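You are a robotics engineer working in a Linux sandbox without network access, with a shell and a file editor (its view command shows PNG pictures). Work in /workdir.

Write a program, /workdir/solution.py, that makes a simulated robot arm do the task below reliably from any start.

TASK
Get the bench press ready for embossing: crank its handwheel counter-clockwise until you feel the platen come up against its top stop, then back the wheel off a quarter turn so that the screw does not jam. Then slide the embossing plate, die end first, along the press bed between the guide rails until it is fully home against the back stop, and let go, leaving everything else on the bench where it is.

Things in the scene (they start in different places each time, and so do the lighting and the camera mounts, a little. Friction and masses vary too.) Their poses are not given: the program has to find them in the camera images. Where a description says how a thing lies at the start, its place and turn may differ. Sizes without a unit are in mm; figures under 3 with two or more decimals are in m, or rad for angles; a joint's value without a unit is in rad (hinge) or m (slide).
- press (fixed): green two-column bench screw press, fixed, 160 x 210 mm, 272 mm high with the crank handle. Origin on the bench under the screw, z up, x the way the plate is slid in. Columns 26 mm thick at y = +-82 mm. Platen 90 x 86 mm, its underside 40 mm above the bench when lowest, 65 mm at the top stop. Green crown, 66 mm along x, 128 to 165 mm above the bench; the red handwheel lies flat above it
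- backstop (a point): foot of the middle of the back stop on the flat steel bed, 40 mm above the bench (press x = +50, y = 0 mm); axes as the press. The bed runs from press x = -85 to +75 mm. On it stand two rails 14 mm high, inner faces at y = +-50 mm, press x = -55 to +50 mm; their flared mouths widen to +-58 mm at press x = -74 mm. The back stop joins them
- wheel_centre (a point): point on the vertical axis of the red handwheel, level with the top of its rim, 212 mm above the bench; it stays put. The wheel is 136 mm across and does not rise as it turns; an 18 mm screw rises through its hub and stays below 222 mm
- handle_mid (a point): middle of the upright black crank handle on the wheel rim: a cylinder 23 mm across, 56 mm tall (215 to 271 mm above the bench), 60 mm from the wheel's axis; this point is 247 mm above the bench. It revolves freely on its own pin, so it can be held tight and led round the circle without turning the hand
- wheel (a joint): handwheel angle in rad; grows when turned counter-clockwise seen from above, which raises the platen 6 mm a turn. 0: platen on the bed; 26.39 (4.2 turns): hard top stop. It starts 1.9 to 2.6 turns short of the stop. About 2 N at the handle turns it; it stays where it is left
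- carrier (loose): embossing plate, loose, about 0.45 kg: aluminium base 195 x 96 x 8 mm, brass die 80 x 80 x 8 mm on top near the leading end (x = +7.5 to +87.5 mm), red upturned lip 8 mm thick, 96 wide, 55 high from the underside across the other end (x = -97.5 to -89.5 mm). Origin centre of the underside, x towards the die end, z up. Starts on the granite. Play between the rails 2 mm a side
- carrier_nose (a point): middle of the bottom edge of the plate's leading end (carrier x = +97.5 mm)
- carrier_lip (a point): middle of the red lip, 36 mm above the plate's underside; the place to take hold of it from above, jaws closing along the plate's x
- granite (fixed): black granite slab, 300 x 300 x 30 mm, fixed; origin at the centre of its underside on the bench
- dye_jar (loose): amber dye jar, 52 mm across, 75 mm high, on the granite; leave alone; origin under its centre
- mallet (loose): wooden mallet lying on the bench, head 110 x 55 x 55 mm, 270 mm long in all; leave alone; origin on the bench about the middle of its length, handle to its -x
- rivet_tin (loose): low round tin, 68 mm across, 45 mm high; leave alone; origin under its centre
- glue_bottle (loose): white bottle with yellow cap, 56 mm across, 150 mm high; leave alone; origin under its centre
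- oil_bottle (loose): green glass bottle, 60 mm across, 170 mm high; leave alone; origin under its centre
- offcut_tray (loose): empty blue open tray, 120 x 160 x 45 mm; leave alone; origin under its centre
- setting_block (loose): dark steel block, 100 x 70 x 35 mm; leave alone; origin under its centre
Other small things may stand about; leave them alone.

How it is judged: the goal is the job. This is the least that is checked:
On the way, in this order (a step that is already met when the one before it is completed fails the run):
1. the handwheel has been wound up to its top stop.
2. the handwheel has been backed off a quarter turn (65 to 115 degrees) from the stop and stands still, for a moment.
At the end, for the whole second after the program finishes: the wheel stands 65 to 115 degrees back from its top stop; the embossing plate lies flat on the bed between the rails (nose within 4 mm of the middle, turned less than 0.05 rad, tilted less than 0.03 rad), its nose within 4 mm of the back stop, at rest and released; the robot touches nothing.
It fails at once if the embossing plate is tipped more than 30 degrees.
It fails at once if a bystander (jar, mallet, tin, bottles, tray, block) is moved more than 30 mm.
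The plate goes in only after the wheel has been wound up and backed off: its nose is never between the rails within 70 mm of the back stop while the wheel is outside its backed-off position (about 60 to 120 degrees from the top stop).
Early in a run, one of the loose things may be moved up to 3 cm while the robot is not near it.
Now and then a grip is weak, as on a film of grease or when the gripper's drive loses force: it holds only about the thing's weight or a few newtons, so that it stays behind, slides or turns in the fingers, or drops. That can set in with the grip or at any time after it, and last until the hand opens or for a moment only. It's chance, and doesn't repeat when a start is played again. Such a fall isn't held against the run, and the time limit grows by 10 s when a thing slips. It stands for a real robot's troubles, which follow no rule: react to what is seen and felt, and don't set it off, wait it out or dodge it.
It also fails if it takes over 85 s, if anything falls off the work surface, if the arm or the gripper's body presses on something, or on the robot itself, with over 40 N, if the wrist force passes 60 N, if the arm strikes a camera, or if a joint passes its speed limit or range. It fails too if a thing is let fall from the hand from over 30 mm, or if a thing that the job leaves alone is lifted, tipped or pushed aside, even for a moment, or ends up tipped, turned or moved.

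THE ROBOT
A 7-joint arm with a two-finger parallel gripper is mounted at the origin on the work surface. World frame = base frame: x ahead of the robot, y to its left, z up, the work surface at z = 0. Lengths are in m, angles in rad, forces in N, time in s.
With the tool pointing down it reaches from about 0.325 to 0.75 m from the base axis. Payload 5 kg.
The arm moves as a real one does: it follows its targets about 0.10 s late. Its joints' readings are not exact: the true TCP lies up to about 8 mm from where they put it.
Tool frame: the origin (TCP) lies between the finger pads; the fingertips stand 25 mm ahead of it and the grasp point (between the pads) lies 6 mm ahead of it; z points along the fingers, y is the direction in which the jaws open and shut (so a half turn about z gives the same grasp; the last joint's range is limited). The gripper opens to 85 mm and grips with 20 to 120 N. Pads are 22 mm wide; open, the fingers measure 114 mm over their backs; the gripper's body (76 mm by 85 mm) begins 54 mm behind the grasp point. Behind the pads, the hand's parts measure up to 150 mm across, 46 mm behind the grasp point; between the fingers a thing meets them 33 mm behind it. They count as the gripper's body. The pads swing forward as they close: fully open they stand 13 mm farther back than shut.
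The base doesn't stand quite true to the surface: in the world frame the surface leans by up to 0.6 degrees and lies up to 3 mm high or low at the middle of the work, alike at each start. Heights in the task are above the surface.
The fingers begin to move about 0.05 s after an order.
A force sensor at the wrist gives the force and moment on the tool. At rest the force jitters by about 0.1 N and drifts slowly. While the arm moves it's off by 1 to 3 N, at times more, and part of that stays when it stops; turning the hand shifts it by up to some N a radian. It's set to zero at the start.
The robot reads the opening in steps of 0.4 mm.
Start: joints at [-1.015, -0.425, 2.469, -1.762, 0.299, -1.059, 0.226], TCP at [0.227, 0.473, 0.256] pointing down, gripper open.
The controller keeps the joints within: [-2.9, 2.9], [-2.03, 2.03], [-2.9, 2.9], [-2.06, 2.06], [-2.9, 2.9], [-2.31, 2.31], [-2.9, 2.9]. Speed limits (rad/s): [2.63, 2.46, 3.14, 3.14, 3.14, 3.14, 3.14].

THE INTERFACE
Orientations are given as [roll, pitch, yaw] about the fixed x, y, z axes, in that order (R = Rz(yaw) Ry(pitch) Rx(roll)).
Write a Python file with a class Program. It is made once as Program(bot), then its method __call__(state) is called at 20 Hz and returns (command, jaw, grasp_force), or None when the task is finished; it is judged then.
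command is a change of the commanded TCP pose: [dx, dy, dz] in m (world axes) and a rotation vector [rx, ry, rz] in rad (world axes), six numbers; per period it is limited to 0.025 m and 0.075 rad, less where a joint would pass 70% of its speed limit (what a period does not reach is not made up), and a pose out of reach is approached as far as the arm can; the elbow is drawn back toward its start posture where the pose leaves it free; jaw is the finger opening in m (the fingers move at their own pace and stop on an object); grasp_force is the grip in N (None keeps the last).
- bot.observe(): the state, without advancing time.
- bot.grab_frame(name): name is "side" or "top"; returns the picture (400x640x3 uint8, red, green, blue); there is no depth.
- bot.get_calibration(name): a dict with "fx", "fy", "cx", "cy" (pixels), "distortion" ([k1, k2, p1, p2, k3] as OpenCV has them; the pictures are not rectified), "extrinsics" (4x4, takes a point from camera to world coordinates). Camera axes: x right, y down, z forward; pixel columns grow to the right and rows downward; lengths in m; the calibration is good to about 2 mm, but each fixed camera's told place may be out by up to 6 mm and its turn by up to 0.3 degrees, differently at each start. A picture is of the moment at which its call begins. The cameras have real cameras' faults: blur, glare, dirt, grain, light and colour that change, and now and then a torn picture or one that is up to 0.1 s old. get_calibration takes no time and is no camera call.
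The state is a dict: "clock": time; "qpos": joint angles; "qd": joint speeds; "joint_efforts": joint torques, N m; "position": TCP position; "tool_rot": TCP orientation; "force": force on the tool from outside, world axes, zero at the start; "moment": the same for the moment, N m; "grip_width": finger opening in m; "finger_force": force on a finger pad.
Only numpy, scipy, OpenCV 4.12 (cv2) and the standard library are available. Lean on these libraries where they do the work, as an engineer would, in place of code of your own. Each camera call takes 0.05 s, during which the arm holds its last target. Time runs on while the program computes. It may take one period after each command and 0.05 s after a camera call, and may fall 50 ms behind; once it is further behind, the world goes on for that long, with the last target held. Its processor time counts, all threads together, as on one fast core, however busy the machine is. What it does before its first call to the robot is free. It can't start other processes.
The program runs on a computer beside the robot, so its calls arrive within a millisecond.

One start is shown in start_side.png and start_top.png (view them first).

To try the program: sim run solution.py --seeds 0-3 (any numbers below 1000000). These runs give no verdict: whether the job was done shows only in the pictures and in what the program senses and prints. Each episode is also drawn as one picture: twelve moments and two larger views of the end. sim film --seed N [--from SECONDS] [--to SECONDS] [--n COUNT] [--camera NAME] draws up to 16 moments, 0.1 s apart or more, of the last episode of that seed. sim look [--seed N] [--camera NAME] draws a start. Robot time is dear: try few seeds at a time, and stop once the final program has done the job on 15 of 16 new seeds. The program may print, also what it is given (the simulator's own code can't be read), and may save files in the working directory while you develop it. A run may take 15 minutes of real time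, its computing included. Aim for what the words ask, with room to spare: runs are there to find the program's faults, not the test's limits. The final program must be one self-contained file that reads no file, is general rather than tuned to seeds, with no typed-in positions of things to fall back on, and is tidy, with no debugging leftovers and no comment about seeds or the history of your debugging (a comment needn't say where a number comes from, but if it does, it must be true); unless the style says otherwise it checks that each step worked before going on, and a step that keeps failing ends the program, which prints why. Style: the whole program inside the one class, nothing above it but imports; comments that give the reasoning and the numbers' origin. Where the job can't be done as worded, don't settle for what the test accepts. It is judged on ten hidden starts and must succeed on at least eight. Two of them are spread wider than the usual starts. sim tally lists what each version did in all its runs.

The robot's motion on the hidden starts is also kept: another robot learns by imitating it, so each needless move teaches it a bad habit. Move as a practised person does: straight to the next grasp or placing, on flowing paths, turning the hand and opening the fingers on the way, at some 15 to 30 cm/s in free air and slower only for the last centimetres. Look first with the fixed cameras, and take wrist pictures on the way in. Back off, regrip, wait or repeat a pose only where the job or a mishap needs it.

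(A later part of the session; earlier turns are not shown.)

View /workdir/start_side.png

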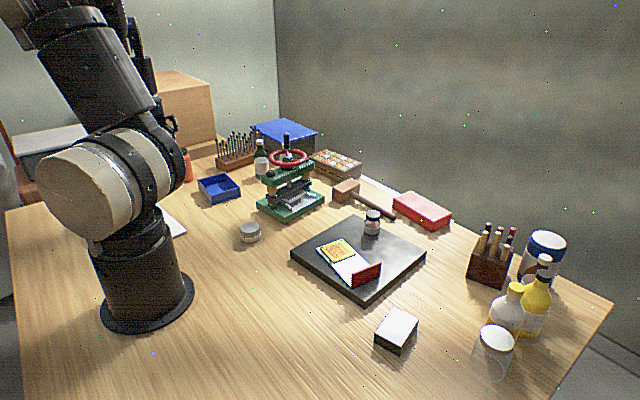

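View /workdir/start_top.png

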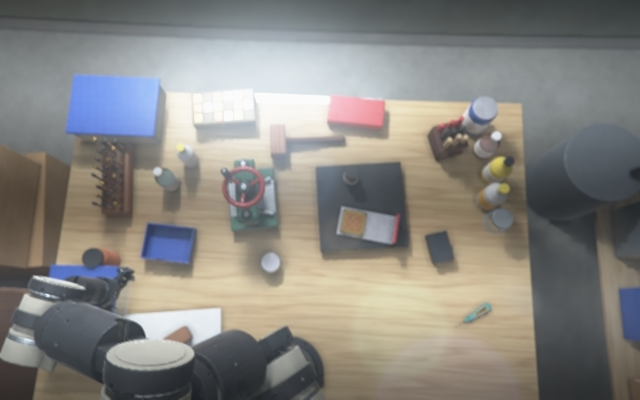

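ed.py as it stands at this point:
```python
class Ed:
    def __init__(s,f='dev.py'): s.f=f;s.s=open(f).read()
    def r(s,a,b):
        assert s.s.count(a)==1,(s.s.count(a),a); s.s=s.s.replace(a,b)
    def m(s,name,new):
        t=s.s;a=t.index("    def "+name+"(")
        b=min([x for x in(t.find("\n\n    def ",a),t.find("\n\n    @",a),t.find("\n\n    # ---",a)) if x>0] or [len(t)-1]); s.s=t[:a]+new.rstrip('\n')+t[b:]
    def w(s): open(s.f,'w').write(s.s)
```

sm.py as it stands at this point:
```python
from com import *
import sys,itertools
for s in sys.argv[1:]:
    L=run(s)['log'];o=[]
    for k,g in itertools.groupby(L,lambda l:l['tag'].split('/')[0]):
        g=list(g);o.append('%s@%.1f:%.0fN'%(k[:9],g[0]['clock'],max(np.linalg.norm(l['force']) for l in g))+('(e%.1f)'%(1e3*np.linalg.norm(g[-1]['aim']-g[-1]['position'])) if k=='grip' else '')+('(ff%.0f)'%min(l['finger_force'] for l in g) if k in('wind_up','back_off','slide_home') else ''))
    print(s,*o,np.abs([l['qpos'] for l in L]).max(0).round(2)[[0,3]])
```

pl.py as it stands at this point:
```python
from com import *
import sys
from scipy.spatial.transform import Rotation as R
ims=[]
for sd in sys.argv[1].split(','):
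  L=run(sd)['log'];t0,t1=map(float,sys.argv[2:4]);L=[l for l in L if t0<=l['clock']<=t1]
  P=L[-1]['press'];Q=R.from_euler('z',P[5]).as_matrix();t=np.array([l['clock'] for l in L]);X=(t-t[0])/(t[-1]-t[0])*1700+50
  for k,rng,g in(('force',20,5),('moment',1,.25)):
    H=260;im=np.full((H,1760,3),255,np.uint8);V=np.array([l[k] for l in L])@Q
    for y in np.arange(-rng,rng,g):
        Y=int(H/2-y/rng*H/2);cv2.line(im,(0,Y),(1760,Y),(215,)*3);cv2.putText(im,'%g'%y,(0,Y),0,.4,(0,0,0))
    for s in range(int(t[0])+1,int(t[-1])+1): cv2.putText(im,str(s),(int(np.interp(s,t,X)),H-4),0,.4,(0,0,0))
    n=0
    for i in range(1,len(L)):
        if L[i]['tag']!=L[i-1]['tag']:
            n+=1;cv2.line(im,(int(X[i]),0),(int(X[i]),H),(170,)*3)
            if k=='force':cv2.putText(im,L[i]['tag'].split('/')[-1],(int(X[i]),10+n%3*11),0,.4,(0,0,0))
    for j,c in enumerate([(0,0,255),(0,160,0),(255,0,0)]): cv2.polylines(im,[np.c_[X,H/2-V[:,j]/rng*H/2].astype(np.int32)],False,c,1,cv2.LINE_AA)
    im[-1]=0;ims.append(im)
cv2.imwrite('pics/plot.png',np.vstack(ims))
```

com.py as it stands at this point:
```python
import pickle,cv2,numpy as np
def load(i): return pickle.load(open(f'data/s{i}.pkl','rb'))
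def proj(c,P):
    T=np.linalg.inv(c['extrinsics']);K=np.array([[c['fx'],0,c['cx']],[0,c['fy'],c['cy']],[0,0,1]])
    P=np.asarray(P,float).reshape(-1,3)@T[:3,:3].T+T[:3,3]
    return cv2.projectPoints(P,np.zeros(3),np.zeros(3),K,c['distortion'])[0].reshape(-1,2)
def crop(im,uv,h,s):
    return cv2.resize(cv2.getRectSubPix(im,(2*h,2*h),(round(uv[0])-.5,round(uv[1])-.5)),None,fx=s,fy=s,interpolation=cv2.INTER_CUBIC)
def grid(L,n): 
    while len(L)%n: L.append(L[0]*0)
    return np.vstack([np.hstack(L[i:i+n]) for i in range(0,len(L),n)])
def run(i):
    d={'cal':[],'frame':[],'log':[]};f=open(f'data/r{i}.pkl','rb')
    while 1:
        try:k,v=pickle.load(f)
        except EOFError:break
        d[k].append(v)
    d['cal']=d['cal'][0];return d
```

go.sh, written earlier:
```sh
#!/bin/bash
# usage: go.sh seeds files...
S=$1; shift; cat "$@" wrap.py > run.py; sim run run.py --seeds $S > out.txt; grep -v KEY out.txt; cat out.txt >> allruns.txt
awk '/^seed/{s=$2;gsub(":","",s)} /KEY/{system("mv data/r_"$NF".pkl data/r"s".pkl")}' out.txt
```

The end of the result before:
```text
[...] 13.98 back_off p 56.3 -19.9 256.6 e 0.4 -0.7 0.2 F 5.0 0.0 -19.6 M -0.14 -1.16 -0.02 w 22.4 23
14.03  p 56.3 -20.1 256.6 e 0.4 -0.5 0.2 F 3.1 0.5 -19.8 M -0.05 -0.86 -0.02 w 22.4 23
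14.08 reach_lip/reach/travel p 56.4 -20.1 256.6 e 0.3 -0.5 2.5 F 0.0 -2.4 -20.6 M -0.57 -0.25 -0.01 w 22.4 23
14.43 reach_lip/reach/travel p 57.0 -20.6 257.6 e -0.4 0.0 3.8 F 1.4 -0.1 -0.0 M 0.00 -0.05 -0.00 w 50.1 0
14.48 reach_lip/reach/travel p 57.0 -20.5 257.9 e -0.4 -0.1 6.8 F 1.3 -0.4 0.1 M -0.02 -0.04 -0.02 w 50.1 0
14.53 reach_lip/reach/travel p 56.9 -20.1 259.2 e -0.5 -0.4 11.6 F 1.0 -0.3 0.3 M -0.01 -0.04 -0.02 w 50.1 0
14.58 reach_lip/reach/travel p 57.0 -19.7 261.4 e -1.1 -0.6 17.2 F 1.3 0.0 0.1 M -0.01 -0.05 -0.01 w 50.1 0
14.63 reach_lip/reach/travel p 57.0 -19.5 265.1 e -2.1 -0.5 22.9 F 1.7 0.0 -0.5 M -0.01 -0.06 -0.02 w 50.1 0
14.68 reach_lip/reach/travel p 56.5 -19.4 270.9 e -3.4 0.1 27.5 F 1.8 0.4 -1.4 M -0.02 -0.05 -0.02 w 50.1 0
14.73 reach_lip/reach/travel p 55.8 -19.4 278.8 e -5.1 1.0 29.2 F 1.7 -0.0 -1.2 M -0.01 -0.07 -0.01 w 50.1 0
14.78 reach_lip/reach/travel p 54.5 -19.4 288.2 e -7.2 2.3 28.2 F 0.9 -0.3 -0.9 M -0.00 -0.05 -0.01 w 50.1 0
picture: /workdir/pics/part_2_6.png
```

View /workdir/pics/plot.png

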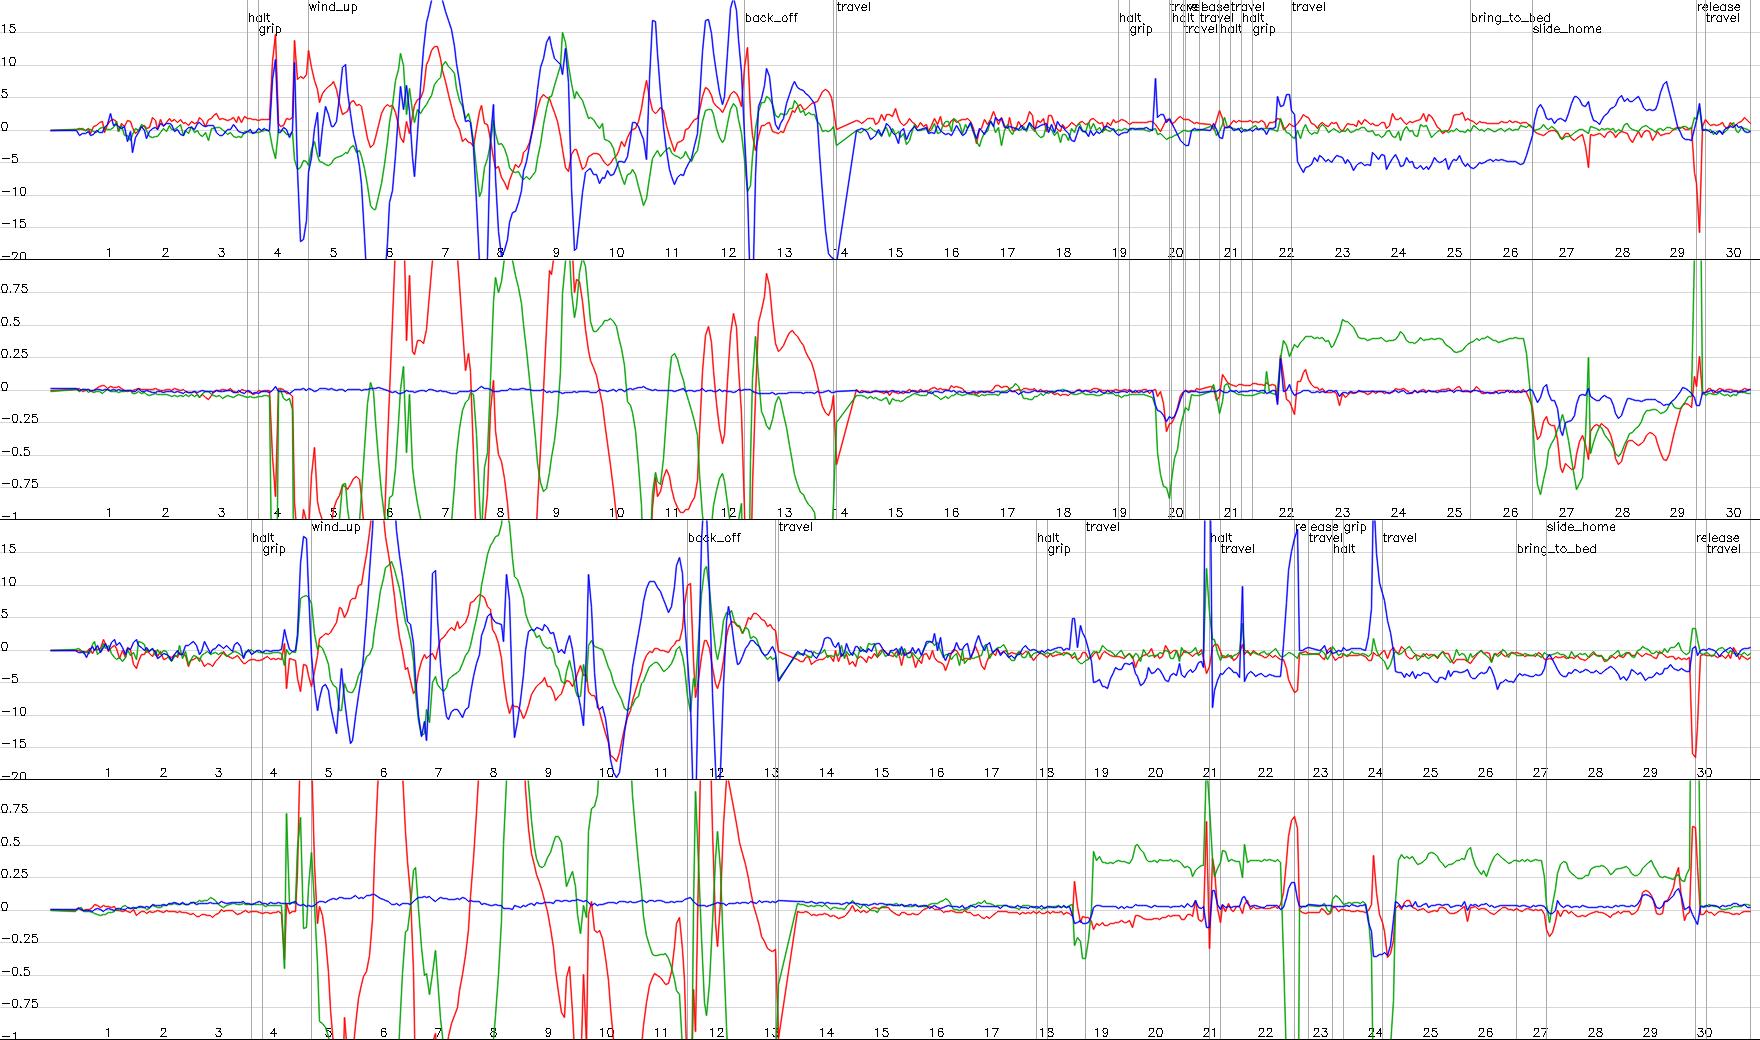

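```bash
cd /workdir; python3 - <<'E'
from ed import Ed
e=Ed()
e.r('''    ENTRY = -0.074 - NOSE  # press x of the lip with the nose over the bed, at the mouth of the rails
    HOME = 0.050 - NOSE  # and with the nose at the back stop
''','''    ENTRY, HOME = -0.074, 0.050  # press x of the rails' mouth (11 mm in on the bed) and of the back stop
    JAR_RADIUS, JAR_HEIGHT = 0.026, 0.075
''')
e.m('on_bed','''    def on_bed(self, x, above=0.0, slant=0.0):
        """The plate's pose with its nose on the bed's centre line at press x, turned by slant about the nose."""
        yaw = self.press[5] + slant
        nose = self.press[:3] + x * self.radial(self.press[5]) + (self.BED_Z + self.HOLD + above) * self.UP
        return np.r_[nose - self.NOSE * self.radial(yaw), 0, 0, yaw]
''')
e.m('in_press','''    def nose_x(self, lip):
        """Press x of the nose of the plate in the hand."""
        return (lip + self.aim_rot.apply([0, -self.NOSE, 0]) - self.press[:3]) @ self.radial(self.press[5])

    def slant_for_jar(self, x):
        """The jar can stand just before the press: the least slant that keeps the tail 12 mm off it.

        The rails flare at 0.4 rad, which is the most they admit.
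        """
        side = np.sign((self.jar - self.press[:3]) @ self.radial(self.press[5] + np.pi / 2))
        for slant in side * np.arange(0, 0.41, 0.01):
            pose = self.on_bed(x, slant=slant)
            if self.gap_to_plate(self.jar, pose[:3], pose[5]) > self.JAR_RADIUS + 0.012:
                return slant
        raise RuntimeError("the jar leaves no way into the press")
''')
e.m('bring_to_bed','''    def bring_to_bed(self):
        """Carry the plate to the press and rest its nose on the bed. False if it slips or meets something."""
        start, x, bed = self.aim, self.nose_x(self.aim), self.on_bed(0)[2]
        if x > self.ENTRY + 0.02:  # already between the rails: only the tail needs raising
            return (yield from self.travel([np.r_[start[:2], bed]], self.hand(self.press), speed=0.04))

        def slipped():
            return not self.grip_is_firm() or (self.pos[2] > start[2] + 0.012 and self.overhang() < 0.15)

        if x > self.ENTRY - 0.03 or self.plate_is_tilted():
            # From where a slip left it: level it first, clear of the press's foot.
            clear = start - max(x - self.ENTRY + 0.03, 0) * self.radial(self.press[5])
            clear[2] = max(bed + 0.025, start[2] + 0.01)
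            if not (yield from self.travel([clear], self.hand([0, 0, 0, 0, 0, self.plate[5]]), speed=0.08,
                                           abort=lambda: not self.grip_is_firm())):
                return False
        entry = self.on_bed(self.ENTRY, 0.011, self.slant_for_jar(self.ENTRY))
        arrived = yield from self.travel(self.route(entry), self.hand(entry), speed=0.2, end_speed=0.02, abort=slipped)
        if self.nose_x(self.aim) < self.ENTRY - 0.004:
            return False
        # The bed's height is known to some 6 mm, so it is felt for, at 16 mm/s.
        while self.aim[2] > bed - 0.015:
            yield self.step(self.aim - 0.0008 * self.UP)
            if not (arrived and self.grip_is_firm()):  # the nose has sunk on to the bed, and can be pushed on
                yield from self.travel([np.r_[entry[:2], bed + 0.003]], self.hand(entry), speed=0.05)
                return self.has_plate()
            if self.overhang() < 0.17:
                print("touch", (self.pos[2] - bed) * 1e3, entry[5] - self.press[5])  #DBG
                yield self.step(np.r_[self.aim[:2], self.pos[2]])
                return True
        return False
''')
e.r("def route(self):","def route(self, entry):")
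e.r("self.on_bed(self.ENTRY, 0.011), self.radial(self.press[5])\n","entry[:3], self.radial(entry[5])\n")
e.r("(end - 0.01 * forward)[:2], height]","end[:2], height]")
e.r("last + 0.4 * (via - last), last, end]","last + 0.3 * (via - last), last, end]")
e.r("turned * self.wrap(self.press[5] - self.plate[5])","turned * self.wrap(entry[5] - self.plate[5])")
e.r("points, yaw) - 0.026","points, yaw) - self.JAR_RADIUS")
e.r("        return corners(self.GRANITE_Z + 0.075 + 0.015 + self.HOLD, 0.5, 0)","""        *across_top, last, end = corners(self.GRANITE_Z + self.JAR_HEIGHT + 0.025 + self.HOLD, 0.5, 0)
        return [*across_top, last, last - 0.02 * self.UP, end]""")
e.r("left = self.HOME - self.in_press(self.pos)[0]","left = self.HOME - self.nose_x(self.pos)")
e.r("self.in_press(self.pos) * 1e3, left","self.turn(self.press).inv().apply(self.pos - self.press[:3]) * 1e3, left")
e.r("self.ENTRY - 0.025 - self.in_press(self.aim)[0]","self.ENTRY - 0.02 - self.nose_x(self.aim)")
e.r("        speed, snags, brushed = 0, 0, False\n","        speed, snags, brushed, slant = 0, 0, False, self.slant_for_jar(self.ENTRY)\n")
e.r('''            yield self.step(self.aim + speed * self.DT * forward + sideways * across + rise * self.UP,
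                            Rotation.from_rotvec(swing * self.UP) * self.aim_rot)
''','''            # A slanted plate straightens about its nose as its tail gets past the jar.
            straighten = np.clip(self.slant_for_jar(max(self.HOME - left, self.ENTRY)) - slant, -0.01, 0.01)
            tail = -self.NOSE * straighten * self.radial(self.press[5] + slant + np.pi / 2)
            slant += straighten
            yield self.step(self.aim + speed * self.DT * forward + sideways * across + rise * self.UP + tail,
                            Rotation.from_rotvec((swing + straighten) * self.UP) * self.aim_rot)
''')
e.r('''            pace = 0.08 if left < 0.104 else 0.03 if abs(rub) < 0.04 else 0.008
''','''            pace = 0.08 if left < 0.104 else 0.03
            if abs(slant) > 0.01 or (left > 0.104 and abs(rub) > 0.04):
                pace = 0.01
''')
e.r("        home = np.r_[self.on_bed(self.HOME), self.press[3:]]\n","        home = self.on_bed(self.HOME)\n")
e.r("(self.in_press(self.plate[:3]) - [self.HOME, 0, 0]) * 1e3","self.turn(self.press).inv().apply((self.plate - home)[:3]) * 1e3")
e.r("self.in_press(self.plate[:3])[0] > self.HOME - 0.012","np.linalg.norm((self.plate - home)[:2]) < 0.013")
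e.r("some 6 mm.\"\"\"\n        self.look","some 7 mm.\"\"\"\n        self.look")
e.r("self.on_bed(0.05))]","self.press[:3] + 0.05 * forward)]")
e.r("way += [np.r_[self.on_bed(min(self.in_press(self.aim)[0], -0.45))[:2], 0.26]]","way += [np.r_[self.aim[:2], 0.26] - max(self.nose_x(self.aim) + 0.26, 0) * forward]")
e.r("        way = [self.aim + self.aim_rot","        forward = self.radial(self.press[5])\n        way = [self.aim + self.aim_rot")
e.r('''                self.plate = pose
                return
        # The arm''','''                self.plate[2:5] = pose[2:5]
                return
        # The arm''')
e.r('''        return self.fit(self.plate_model, pose, [stray / 8, stray / 8, 0.002, 0.02, 0.02, 0.015], cams, 200)
''','''        pose, score = self.fit(self.plate_model, pose, [stray / 8, stray / 8, 0.002, 0.02, 0.02, 0.015], cams, 200)
        pose[3:5] *= np.abs(pose[3:5]) > [0.12, 0.06]  # less than that is the fit's own error
        return pose, score
''')
e.r("        yield from self.reach([goal], rot, speed=0.1)\n","        if np.linalg.norm(goal - self.aim) > 0.006 or (rot * self.aim_rot.inv()).magnitude() > 0.03:\n            yield from self.reach([goal], rot, speed=0.1)\n")
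e.r("        t, tick, throttle","        times *= max(1, np.sqrt(5 * np.linalg.norm(turn)) / times[-1])  # a snatched turn makes the arm sway\n        t, tick, throttle")
e.m('halt','''    def halt(self, periods=4):
        for _ in range(periods):
            yield self.step()
''')
e.r("            yield from self.halt()\n            self.aim,","            yield from self.halt(12)\n            self.aim,")
e.m('grip','''    def grip(self, thickness, squeeze, rise=0.0):
        """Close on a thing. If one finger arrives first, the opening tells how far off centre the hand is."""
        self.squeeze, self.jaw = 20, min(self.jaw, thickness + 0.024)
        yield from self.halt()
        self.tare()
        jaws = self.aim_rot.apply([0, 1, 0])
        centred = False
        while self.jaw > thickness - 0.002:
            push, slack = self.force @ jaws, self.state["grip_width"] - thickness
            if not centred and abs(push) > 1 and slack > 0.003:  # less than turns the wheel
                centred, self.jaw = True, self.state["grip_width"]
                for _ in range(3):
                    yield self.step(self.aim + np.sign(push) * slack / 6 * jaws)
            self.jaw -= 0.003 if self.jaw > thickness + 0.003 else 0.002
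            # The arm settles its last mm slowly; it must not do so once the pads have bitten.
            yield self.step(np.r_[self.aim[:2], self.pos[2]] if 0.002 < slack < 0.007 else None)
        self.squeeze, self.jaw = squeeze, 0.0
        for _ in range(3):  # the pads swing forward as they bite: give way to that
            yield self.step(self.aim + 2e-5 * (self.force @ jaws) * jaws + (rise + 6e-6 * self.force[2]) * self.UP)
''')
e.r("self.grip(0.008, self.PLATE_GRIP)","self.grip(0.008, self.PLATE_GRIP, rise=0.0005)")
e.r("+ 2e-5 * outward * out","+ 2.7e-5 * outward * out")
e.r("        return spots[np.argmax(scores)]","        return self.fit(self.jar_model, poses[np.argmax(scores)], [0.002, 0.002, 0, 0, 0, 0], rounds=3)[0][:3]")
e.w()
e=Ed('wrap.py')
e.r("    def _tag(s):",'''        if VERIFY:
            yield from s.reach([s.aim+.05*s.UP,np.r_[s.on_bed(-.26)[:2],.26]] if not s.elbow_is_left() else [np.r_[s.aim[:2],.35],np.r_[s.aim[:2],.36],np.r_[s.on_bed(.28)[:2],.36]],s.aim_rot); yield from s.halt(); s.look()
            h=s.on_bed(s.HOME);p,sc=s.fit(s.tail_model,h,[.003,.003,.002,0,0,0],count=200);q,_=s.fit(s.press_model,s.press,[.001,.001,.001,0,0,0],count=200)
            print('CHECK plate',s.turn(h).inv().apply((p-h-q+s.press)[:3])*1e3,sc)
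    def _tag(s):''');e.r("_Base=Program","_Base=Program;VERIFY=1");e.w()
E
./go.sh 6 dev.py;  python3 sm.py 6; python3 pl.py 6 17 60; cp $(grep -o '/workdir/pics/film.*' out.txt|tail -1) pics/last.png; ./go.sh 8-11 dev.py; python3 sm.py 8 9 10 11
```

View /workdir/pics/plot.png

View /workdir/pics/last.png

```text
seed 6: ran (31.22 s, 0.12 s of it while the program computed)
  peaks (forces smoothed over 0.04 s; joint_speed as a share of its limit): {'wrist_N': 37.05, 'joint_speed': 0.5}
  printed:
    survey 1.404 1.013 0.911
    hand [ 1.28  -0.783 -0.   ] 1.242
    axis0 [ -0.627   1.849 257.751]
    stop -2.615 13.472
    felt [-1.659  7.268]
    plate [ 0.484 -0.336  0.071  0.     0.     1.794] [-0.665  9.264 -4.213] 1.304
    route 0.02 0.013
    touch -2.476 -0.17
    home [-144.372   -3.201   82.802] 3.372 0.0
    seen [-4.92   1.849  0.   ] 0.956
    Done: the wheel is backed off and the plate is home.
    CHECK wheel back 92.653 1.525
    CHECK plate [-0.807 -0.933  1.465] 0.987
seed 6 drawn, picture: /workdir/pics/film_27_6.png
1 run
6 take_hand@0.0:17N wind_up@4.8:37N(ff20) back_off@11.6:27N(ff21) @13.2:17N reach_lip@13.3:19N grip@18.0:2N(e1.4) bring_to_@18.8:6N slide_hom@21.8:10N(ff88) release@26.6:14N reach@26.8:2N @27.6:3N [2.19 2.04]
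seed 8: ran (30.57 s, 0.12 s of it while the program computed)
  peaks (forces smoothed over 0.04 s; joint_speed as a share of its limit): {'wrist_N': 42.15, 'joint_speed': 0.29}
  printed:
    survey 1.369 1.146 1.629
    hand [ 5.143 -3.091 -0.   ] 1.174
    axis0 [ -2.708   7.142 257.13 ]
    stop -1.308 9.023
    felt [-1.58   7.366]
    plate [ 0.489 -0.3    0.071  0.     0.     1.46 ] [ 0.698  5.964 -4.285] 1.322
    route 0.0 0.09
    touch -0.16 0.0
    home [-139.076    0.033   85.096] -1.924 0.0
    seen [-0.96   1.125  0.   ] 1.03
    Done: the wheel is backed off and the plate is home.
    CHECK wheel back 91.178 1.406
    CHECK plate [ 0.541 -1.41  -1.17 ] 1.089
seed 9: ran (31.61 s, 0.16 s of it while the program computed)
  peaks (forces smoothed over 0.04 s; joint_speed as a share of its limit): {'wrist_N': 32.24, 'joint_speed': 0.55}
  printed:
    survey 1.359 1.02 1.903
    hand [ 2.911 -1.944 -0.   ] 1.145
    axis0 [ -2.862   2.017 257.399]
    stop -2.804 11.268
    felt [-3.53   0.505]
    plate [ 0.526 -0.363  0.071  0.     0.     1.348] [-8.201  3.354 -3.571] 1.274
    route 0.0 0.088
    touch -1.038 0.0
    home [-143.529    0.215   84.136] 2.529 0.0
    seen [-0.178 -1.56   0.   ] 0.974
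    Done: the wheel is backed off and the plate is home.
    CHECK wheel back 92.193 1.812
    CHECK plate [ 1.566 -2.284 -1.437] 0.978
seed 10: ran (31.0 s, 0.1 s of it while the program computed)
  peaks (forces smoothed over 0.04 s; joint_speed as a share of its limit): {'wrist_N': 34.3, 'joint_speed': 0.5}
  printed:
    survey 1.414 1.132 1.319
    hand [ 1.186 -0.918 -0.   ] 1.171
    axis0 [  1.525   4.422 257.171]
    stop -2.877 9.012
    felt [0.031 1.917]
    plate [ 0.402 -0.35   0.073  0.     0.     1.47 ] [ 0.123  3.948 -2.007] 1.333
    route 0.02 0.034
    touch 1.416 0.0
    home [-143.109   -0.045   86.733] 2.109 -0.0
    seen [ 6.216 -3.624  0.   ] 0.99
    Done: the wheel is backed off and the plate is home.
    CHECK wheel back 92.496 1.401
    CHECK plate [ 4.813 -2.166  1.959] 0.956
seed 11: ran (30.53 s, 0.23 s of it while the program computed)
  peaks (forces smoothed over 0.04 s; joint_speed as a share of its limit): {'wrist_N': 35.71, 'joint_speed': 0.6}
  printed:
    survey 1.442 1.136 1.625
    hand [-0.868  0.497  0.   ] 1.233
    axis0 [  3.77    4.568 256.17 ]
    stop -1.71 9.665
    felt [4.896 4.034]
    plate [ 0.564 -0.324  0.074  0.     0.     1.487] [11.585  3.791 -1.458] 1.344
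    route 0.0 0.068
    touch -1.004 0.0
    home [-141.822   -3.942   84.278] 0.822 -0.0
    seen [-0.289 -0.826  0.   ] 1.095
    Done: the wheel is backed off and the plate is home.
    CHECK wheel back 92.35 1.453
    CHECK plate [ 4.151 -1.535 -1.631] 1.033
seed 8 drawn, picture: /workdir/pics/film_31_8.png
seed 9 drawn, picture: /workdir/pics/film_31_9.png
seed 10 drawn, picture: /workdir/pics/film_31_10.png
seed 11 drawn, picture: /workdir/pics/film_31_11.png
4 run
8 take_hand@0.0:19N wind_up@4.8:44N(ff20) back_off@12.7:17N(ff23) @14.3:18N reach_lip@14.3:21N grip@18.2:5N(e1.3) bring_to_@19.1:7N slide_hom@22.0:8N(ff89) release@25.0:8N reach@25.2:3N @26.0:3N [2.89 1.76]
9 take_hand@0.0:4N wind_up@4.7:33N(ff20) back_off@13.3:35N(ff20) @14.9:4N reach_lip@15.0:7N grip@20.1:6N(e1.4) bring_to_@21.0:8N slide_hom@24.3:10N(ff88) release@27.0:15N reach@27.2:2N @28.0:4N [2.1 1.9]
10 take_hand@0.0:10N wind_up@5.0:33N(ff20) back_off@13.6:37N(ff21) @15.2:6N reach_lip@15.2:11N grip@19.9:2N(e1.1) bring_to_@20.8:6N slide_hom@23.6:8N(ff88) release@26.4:11N reach@26.6:2N @27.4:2N [2.28 2.06]
11 take_hand@0.0:10N wind_up@4.9:38N(ff20) back_off@12.3:26N(ff21) @13.9:12N reach_lip@14.0:14N grip@19.0:6N(e1.3) bring_to_@19.8:6N slide_hom@22.7:9N(ff88) release@25.9:13N reach@26.0:2N @26.8:2N [2.11 2.06]
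```

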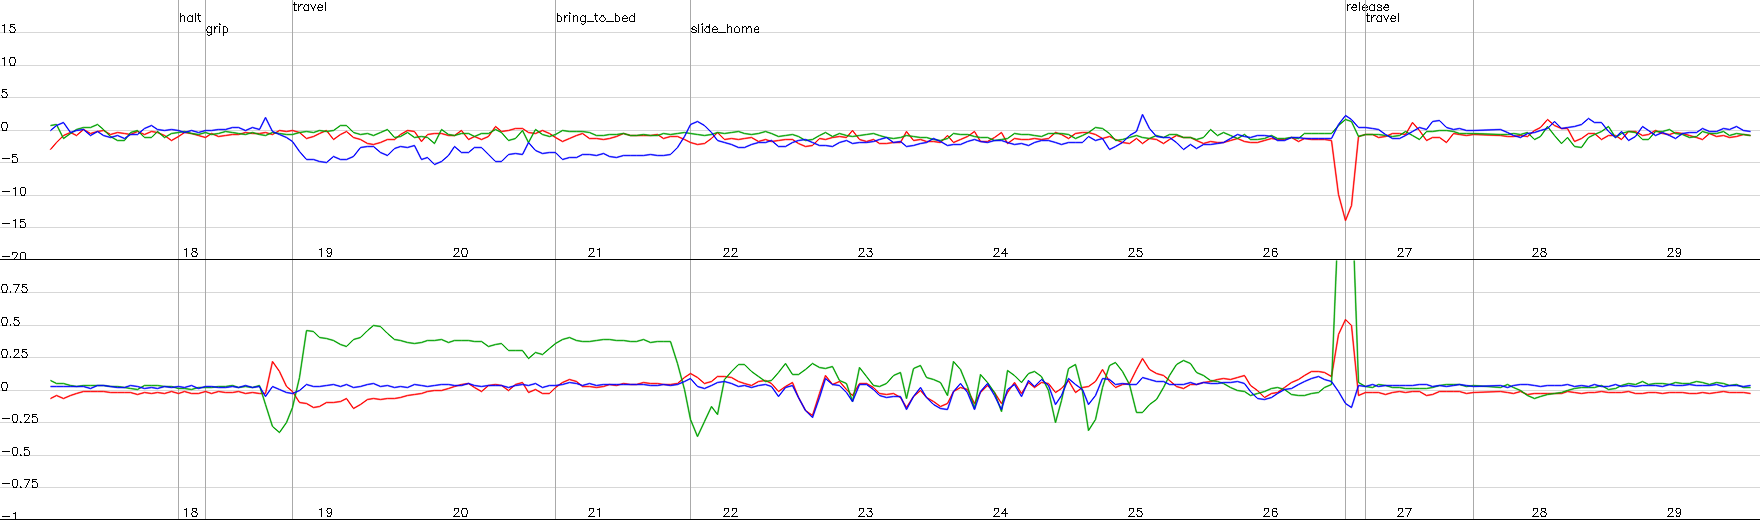

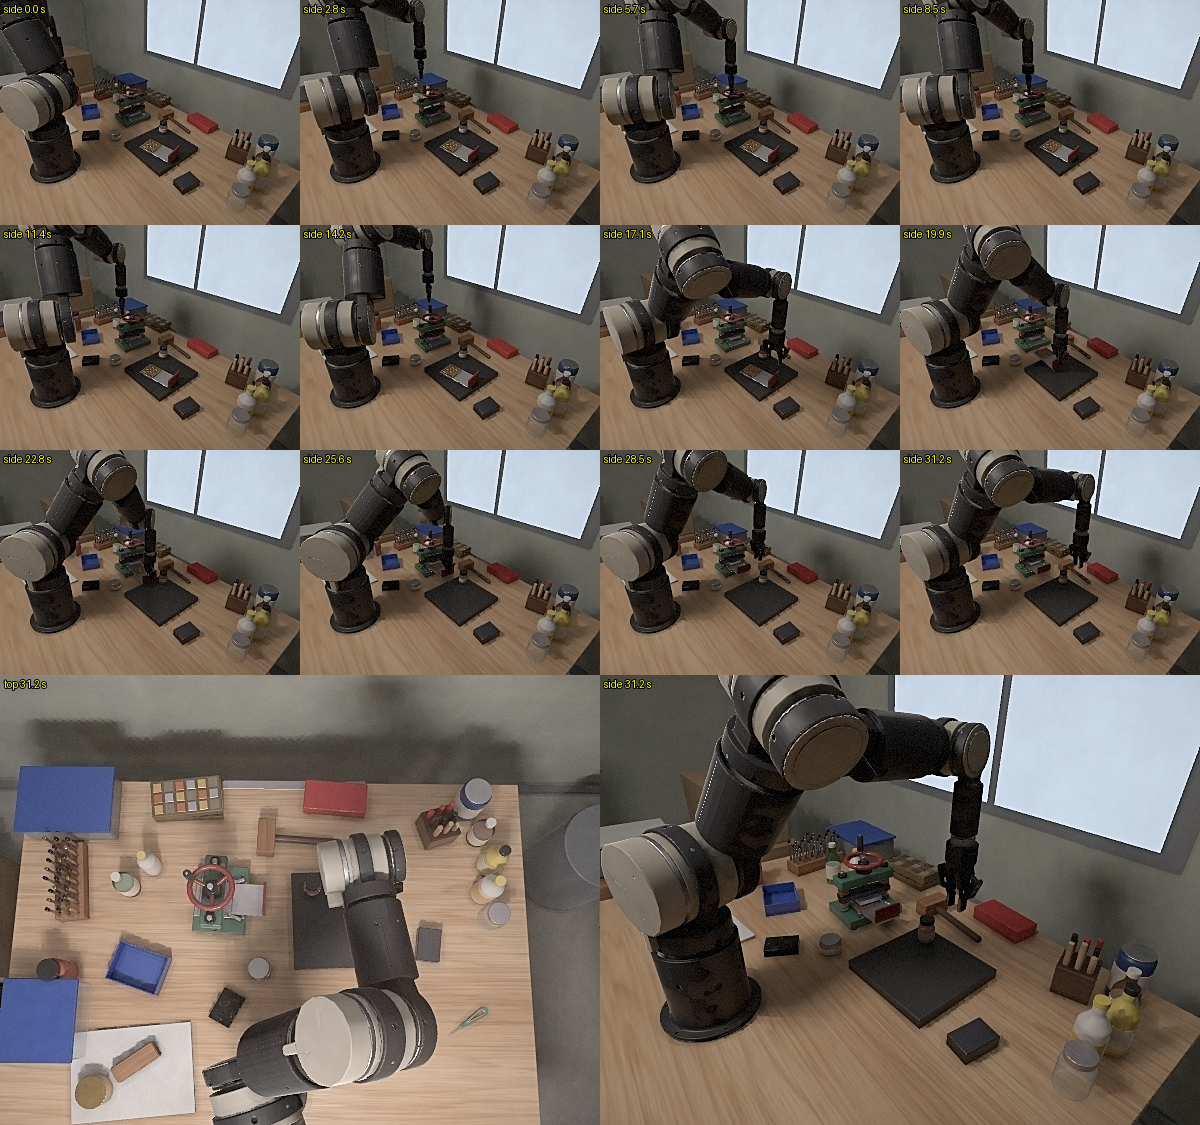

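```bash
cd /workdir; export OMP_NUM_THREADS=1; python3 pl.py 8,10 4 16; sed -i 's/VERIFY=1/VERIFY=0/' wrap.py
cat > inj.py <<'E'

_P0=Program
class Program(_P0):
    def __call__(s,st):
        r=super().__call__(st)
        if r is None: return r
        d=s.__dict__.setdefault('_n',{}); tag=s._tag().split('/')[0]; d[tag]=d.get(tag,0)+1
        for t,n,dur,jaw in FAULTS:
            if t==tag and d[tag]==n: s._f=[dur,jaw]; print('INJECT',t,st['clock'])
        f=getattr(s,'_f',[0])
        if f[0]>0:
            f[0]-=1
            if r[1]>0: f[0]=0
            else: return r[0],f[1],r[2]
        return r
E
echo "FAULTS=[('wind_up',50,14,.05),('bring_to_bed',33,60,.0095)]" > f.py; ./go.sh 12 dev.py inj.py f.py; cp $(grep -o '/workdir/pics/film.*' out.txt|tail -1) pics/last.png
echo "FAULTS=[('back_off',10,14,.05),('slide_home',20,8,.03)]" > f.py; ./go.sh 7 dev.py inj.py f.py; python3 sm.py 12 7
cat > st.py <<'E'
from com import *
import re,time
cv2.setNumThreads(1)
ns={};exec(re.sub(r'.*#DBG\n','',open('dev.py').read()),ns);Program=ns['Program']
rng=np.random.default_rng(1)
class Bot:
    def __init__(s,d,aug):
        s.d=d;s.k=0;s.a={}
        for n in('top','side'):
            y,x=np.mgrid[:400,:640];c=rng.uniform([220,130],[420,280]);b=np.exp(-((x-c[0])**2+(y-c[1])**2)/2/rng.uniform(25,70)**2)[...,None]*rng.uniform(0,.65)
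            s.a[n]=(np.exp(rng.uniform(-.7,.25))*rng.uniform(.87,1.13,3),b,rng.choice([20,255]),rng.uniform(0,9)) if aug else (1,0,0,0)
    def observe(s): return s.d['st']
    def get_calibration(s,n): return s.d['cal'][n]
    def grab_frame(s,n):
        s.k+=1;g,b,c,sg=s.a[n];f=s.d[n][s.k%5]
        return np.clip(f*g*(1-b)+b*c+rng.normal(0,sg,f.shape),0,255).astype(np.uint8)
bad=0;E=[]
for i in range(12):
    d=load(i);r=Program(Bot(d,0));r.survey();r.locate_plate()
    for k in range(8):
        p=Program(Bot(d,1))
        try:
            p.survey()
            if k%2: p.plate[:3]+=rng.uniform(.01,.03)*p.radial(rng.uniform(0,6.3));p.plate[5]+=rng.uniform(-.15,.15)
            p.locate_plate()
        except RuntimeError as e: print(i,k,e);bad+=1;continue
        e=np.r_[np.linalg.norm((p.press-r.press)[:2])*1e3,np.degrees(p.wrap(np.array([p.press[5]-r.press[5],p.angle-r.angle,p.plate[5]-r.plate[5]]))),np.linalg.norm((p.plate-r.plate)[:3])*1e3,np.linalg.norm(p.jar-r.jar)*1e3,np.abs(p.plate[3:5]).max()];E.append(np.abs(e))
        if (np.abs(e)>[3,1.2,5,2,5,7,.01]).any(): print(i,k,e.round(2));bad+=1
print(bad,np.percentile(E,90,axis=0).round(2))
E
python3 st.py
```

View /workdir/pics/plot.png

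View /workdir/pics/last.png

```text
seed 12: stopped at 34.40 s: the force at the wrist passed 60 N (34.4 s, 0.38 s of it while the program computed)
  peaks (forces smoothed over 0.04 s; joint_speed as a share of its limit): {'wrist_N': 82.79, 'joint_speed': 0.32}
  printed:
    survey 1.418 1.103 1.531
    hand [-2.452  1.728  0.   ] 1.177
    axis0 [  2.416  -1.78  257.209]
    INJECT wind_up 7.1
    The handle slipped or stuck: taking hold again.
    refound 9.8 1.132
    hand [-2.573  1.543  0.   ] 1.204
    axis0 [  2.469  -1.716 257.75 ]
    stop -0.563 13.026
    felt [ 2.923 -3.126]
    plate [ 0.444 -0.29   0.075  0.     0.     1.426] [-0.321 -1.407 -0.28 ] 1.311
    route 0.0 0.06
    INJECT bring_to_bed 25.5
    The plate slipped or stuck: taking hold again.
    plate [ 0.515 -0.061  0.044 -0.    -0.212  1.473] [ -14.521 -128.135  -44.194] 1.241
seed 12 drawn, picture: /workdir/pics/film_32_12.png
1 run
seed 7: ran (42.04 s, 0.44 s of it while the program computed)
  peaks (forces smoothed over 0.04 s; joint_speed as a share of its limit): {'wrist_N': 32.45, 'joint_speed': 0.27}
  printed:
    survey 1.437 1.038 2.028
    hand [-0.413  0.282  0.   ] 1.039
    axis0 [  1.979   2.01  258.126]
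    stop -1.869 9.01
    felt [0.227 5.002]
    INJECT back_off 13.358
    The handle slipped or stuck: taking hold again.
    refound 14.971 1.373
    hand [-3.014  1.779  0.   ] 0.981
    axis0 [  4.555   0.83  257.717]
    plate [ 0.536 -0.267  0.072  0.     0.     1.536] [-1.169  8.237 -3.455] 1.35
    route 0.0 0.068
    touch -0.209 0.0
    INJECT slide_home 27.058
    The plate slipped or stuck: taking hold again.
    plate [ 0.543 -0.037  0.07  -0.    -0.08   1.462] [ -2.781  -9.123 -15.636] 1.23
    route 0.0 0.101
    touch -3.226 0.0
    home [-140.238   -1.765   82.062] -0.762 -0.0
    seen [-3.676 -0.706  0.   ] 1.056
    Done: the wheel is backed off and the plate is home.
    CHECK wheel back 96.647 1.856
seed 7 drawn, picture: /workdir/pics/film_33_7.png
1 run
12 take_hand@0.0:7N wind_up@4.7:29N(ff20) release@7.2:2N reach@7.5:1N take_hand@8.3:12N wind_up@10.8:30N(ff19) back_off@17.6:23N(ff20) @19.1:20N reach_lip@19.2:20N grip@23.1:3N(e0.8) bring_to_@23.9:7N slide_hom@26.1:1N(ff0) recover_p@28.6:3N reach_lip@31.4:17N [2.88 1.92]
7 take_hand@0.0:19N wind_up@4.9:28N(ff20) back_off@12.9:24N(ff21) release@13.5:2N reach@13.7:2N take_hand@14.6:16N back_off@17.2:36N(ff20) @18.8:4N reach_lip@18.9:4N grip@22.6:2N(e0.9) bring_to_@23.5:5N slide_hom@26.1:4N(ff88) recover_p@27.2:4N reach_lip@30.1:2N grip@33.0:12N(e1.5) bring_to_@33.9:5N slide_hom@36.7:9N(ff88) release@39.6:10N reach@39.8:3N @40.6:1N [2.88 1.81]
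0 4 the plate, the press or its handle cannot be made out in the pictures
3 1 [ 0.26 -0.12  0.   -2.05  2.1   0.46  0.  ]
5 7 [ 0.22 -0.31  0.    0.78  8.34  0.73  0.  ]
7 0 [  0.59  -0.26  -1.     0.31   1.27 256.02   0.  ]
7 2 [ 3.3000e-01 -2.0000e-02  0.0000e+00 -1.1000e-01  1.3800e+00  2.5642e+02
  0.0000e+00]
7 6 [ 1.8000e-01 -4.7000e-01  0.0000e+00 -3.3000e-01  6.3000e-01  2.5583e+02
  0.0000e+00]
7 7 [ 3.1000e-01 -2.1000e-01  0.0000e+00  1.2000e-01  1.0400e+00  2.5686e+02
  0.0000e+00]
9 3 the plate, the press or its handle cannot be made out in the pictures
10 7 [ 0.46  0.21  0.   -2.08  3.37  1.21  0.  ]
11 0 [ 1.32  0.25 -1.   -0.64  6.08  1.81  0.  ]
11 2 the plate, the press or its handle cannot be made out in the pictures
11 [0.73 0.47 1.   0.97 3.02 2.03 0.  ]
```

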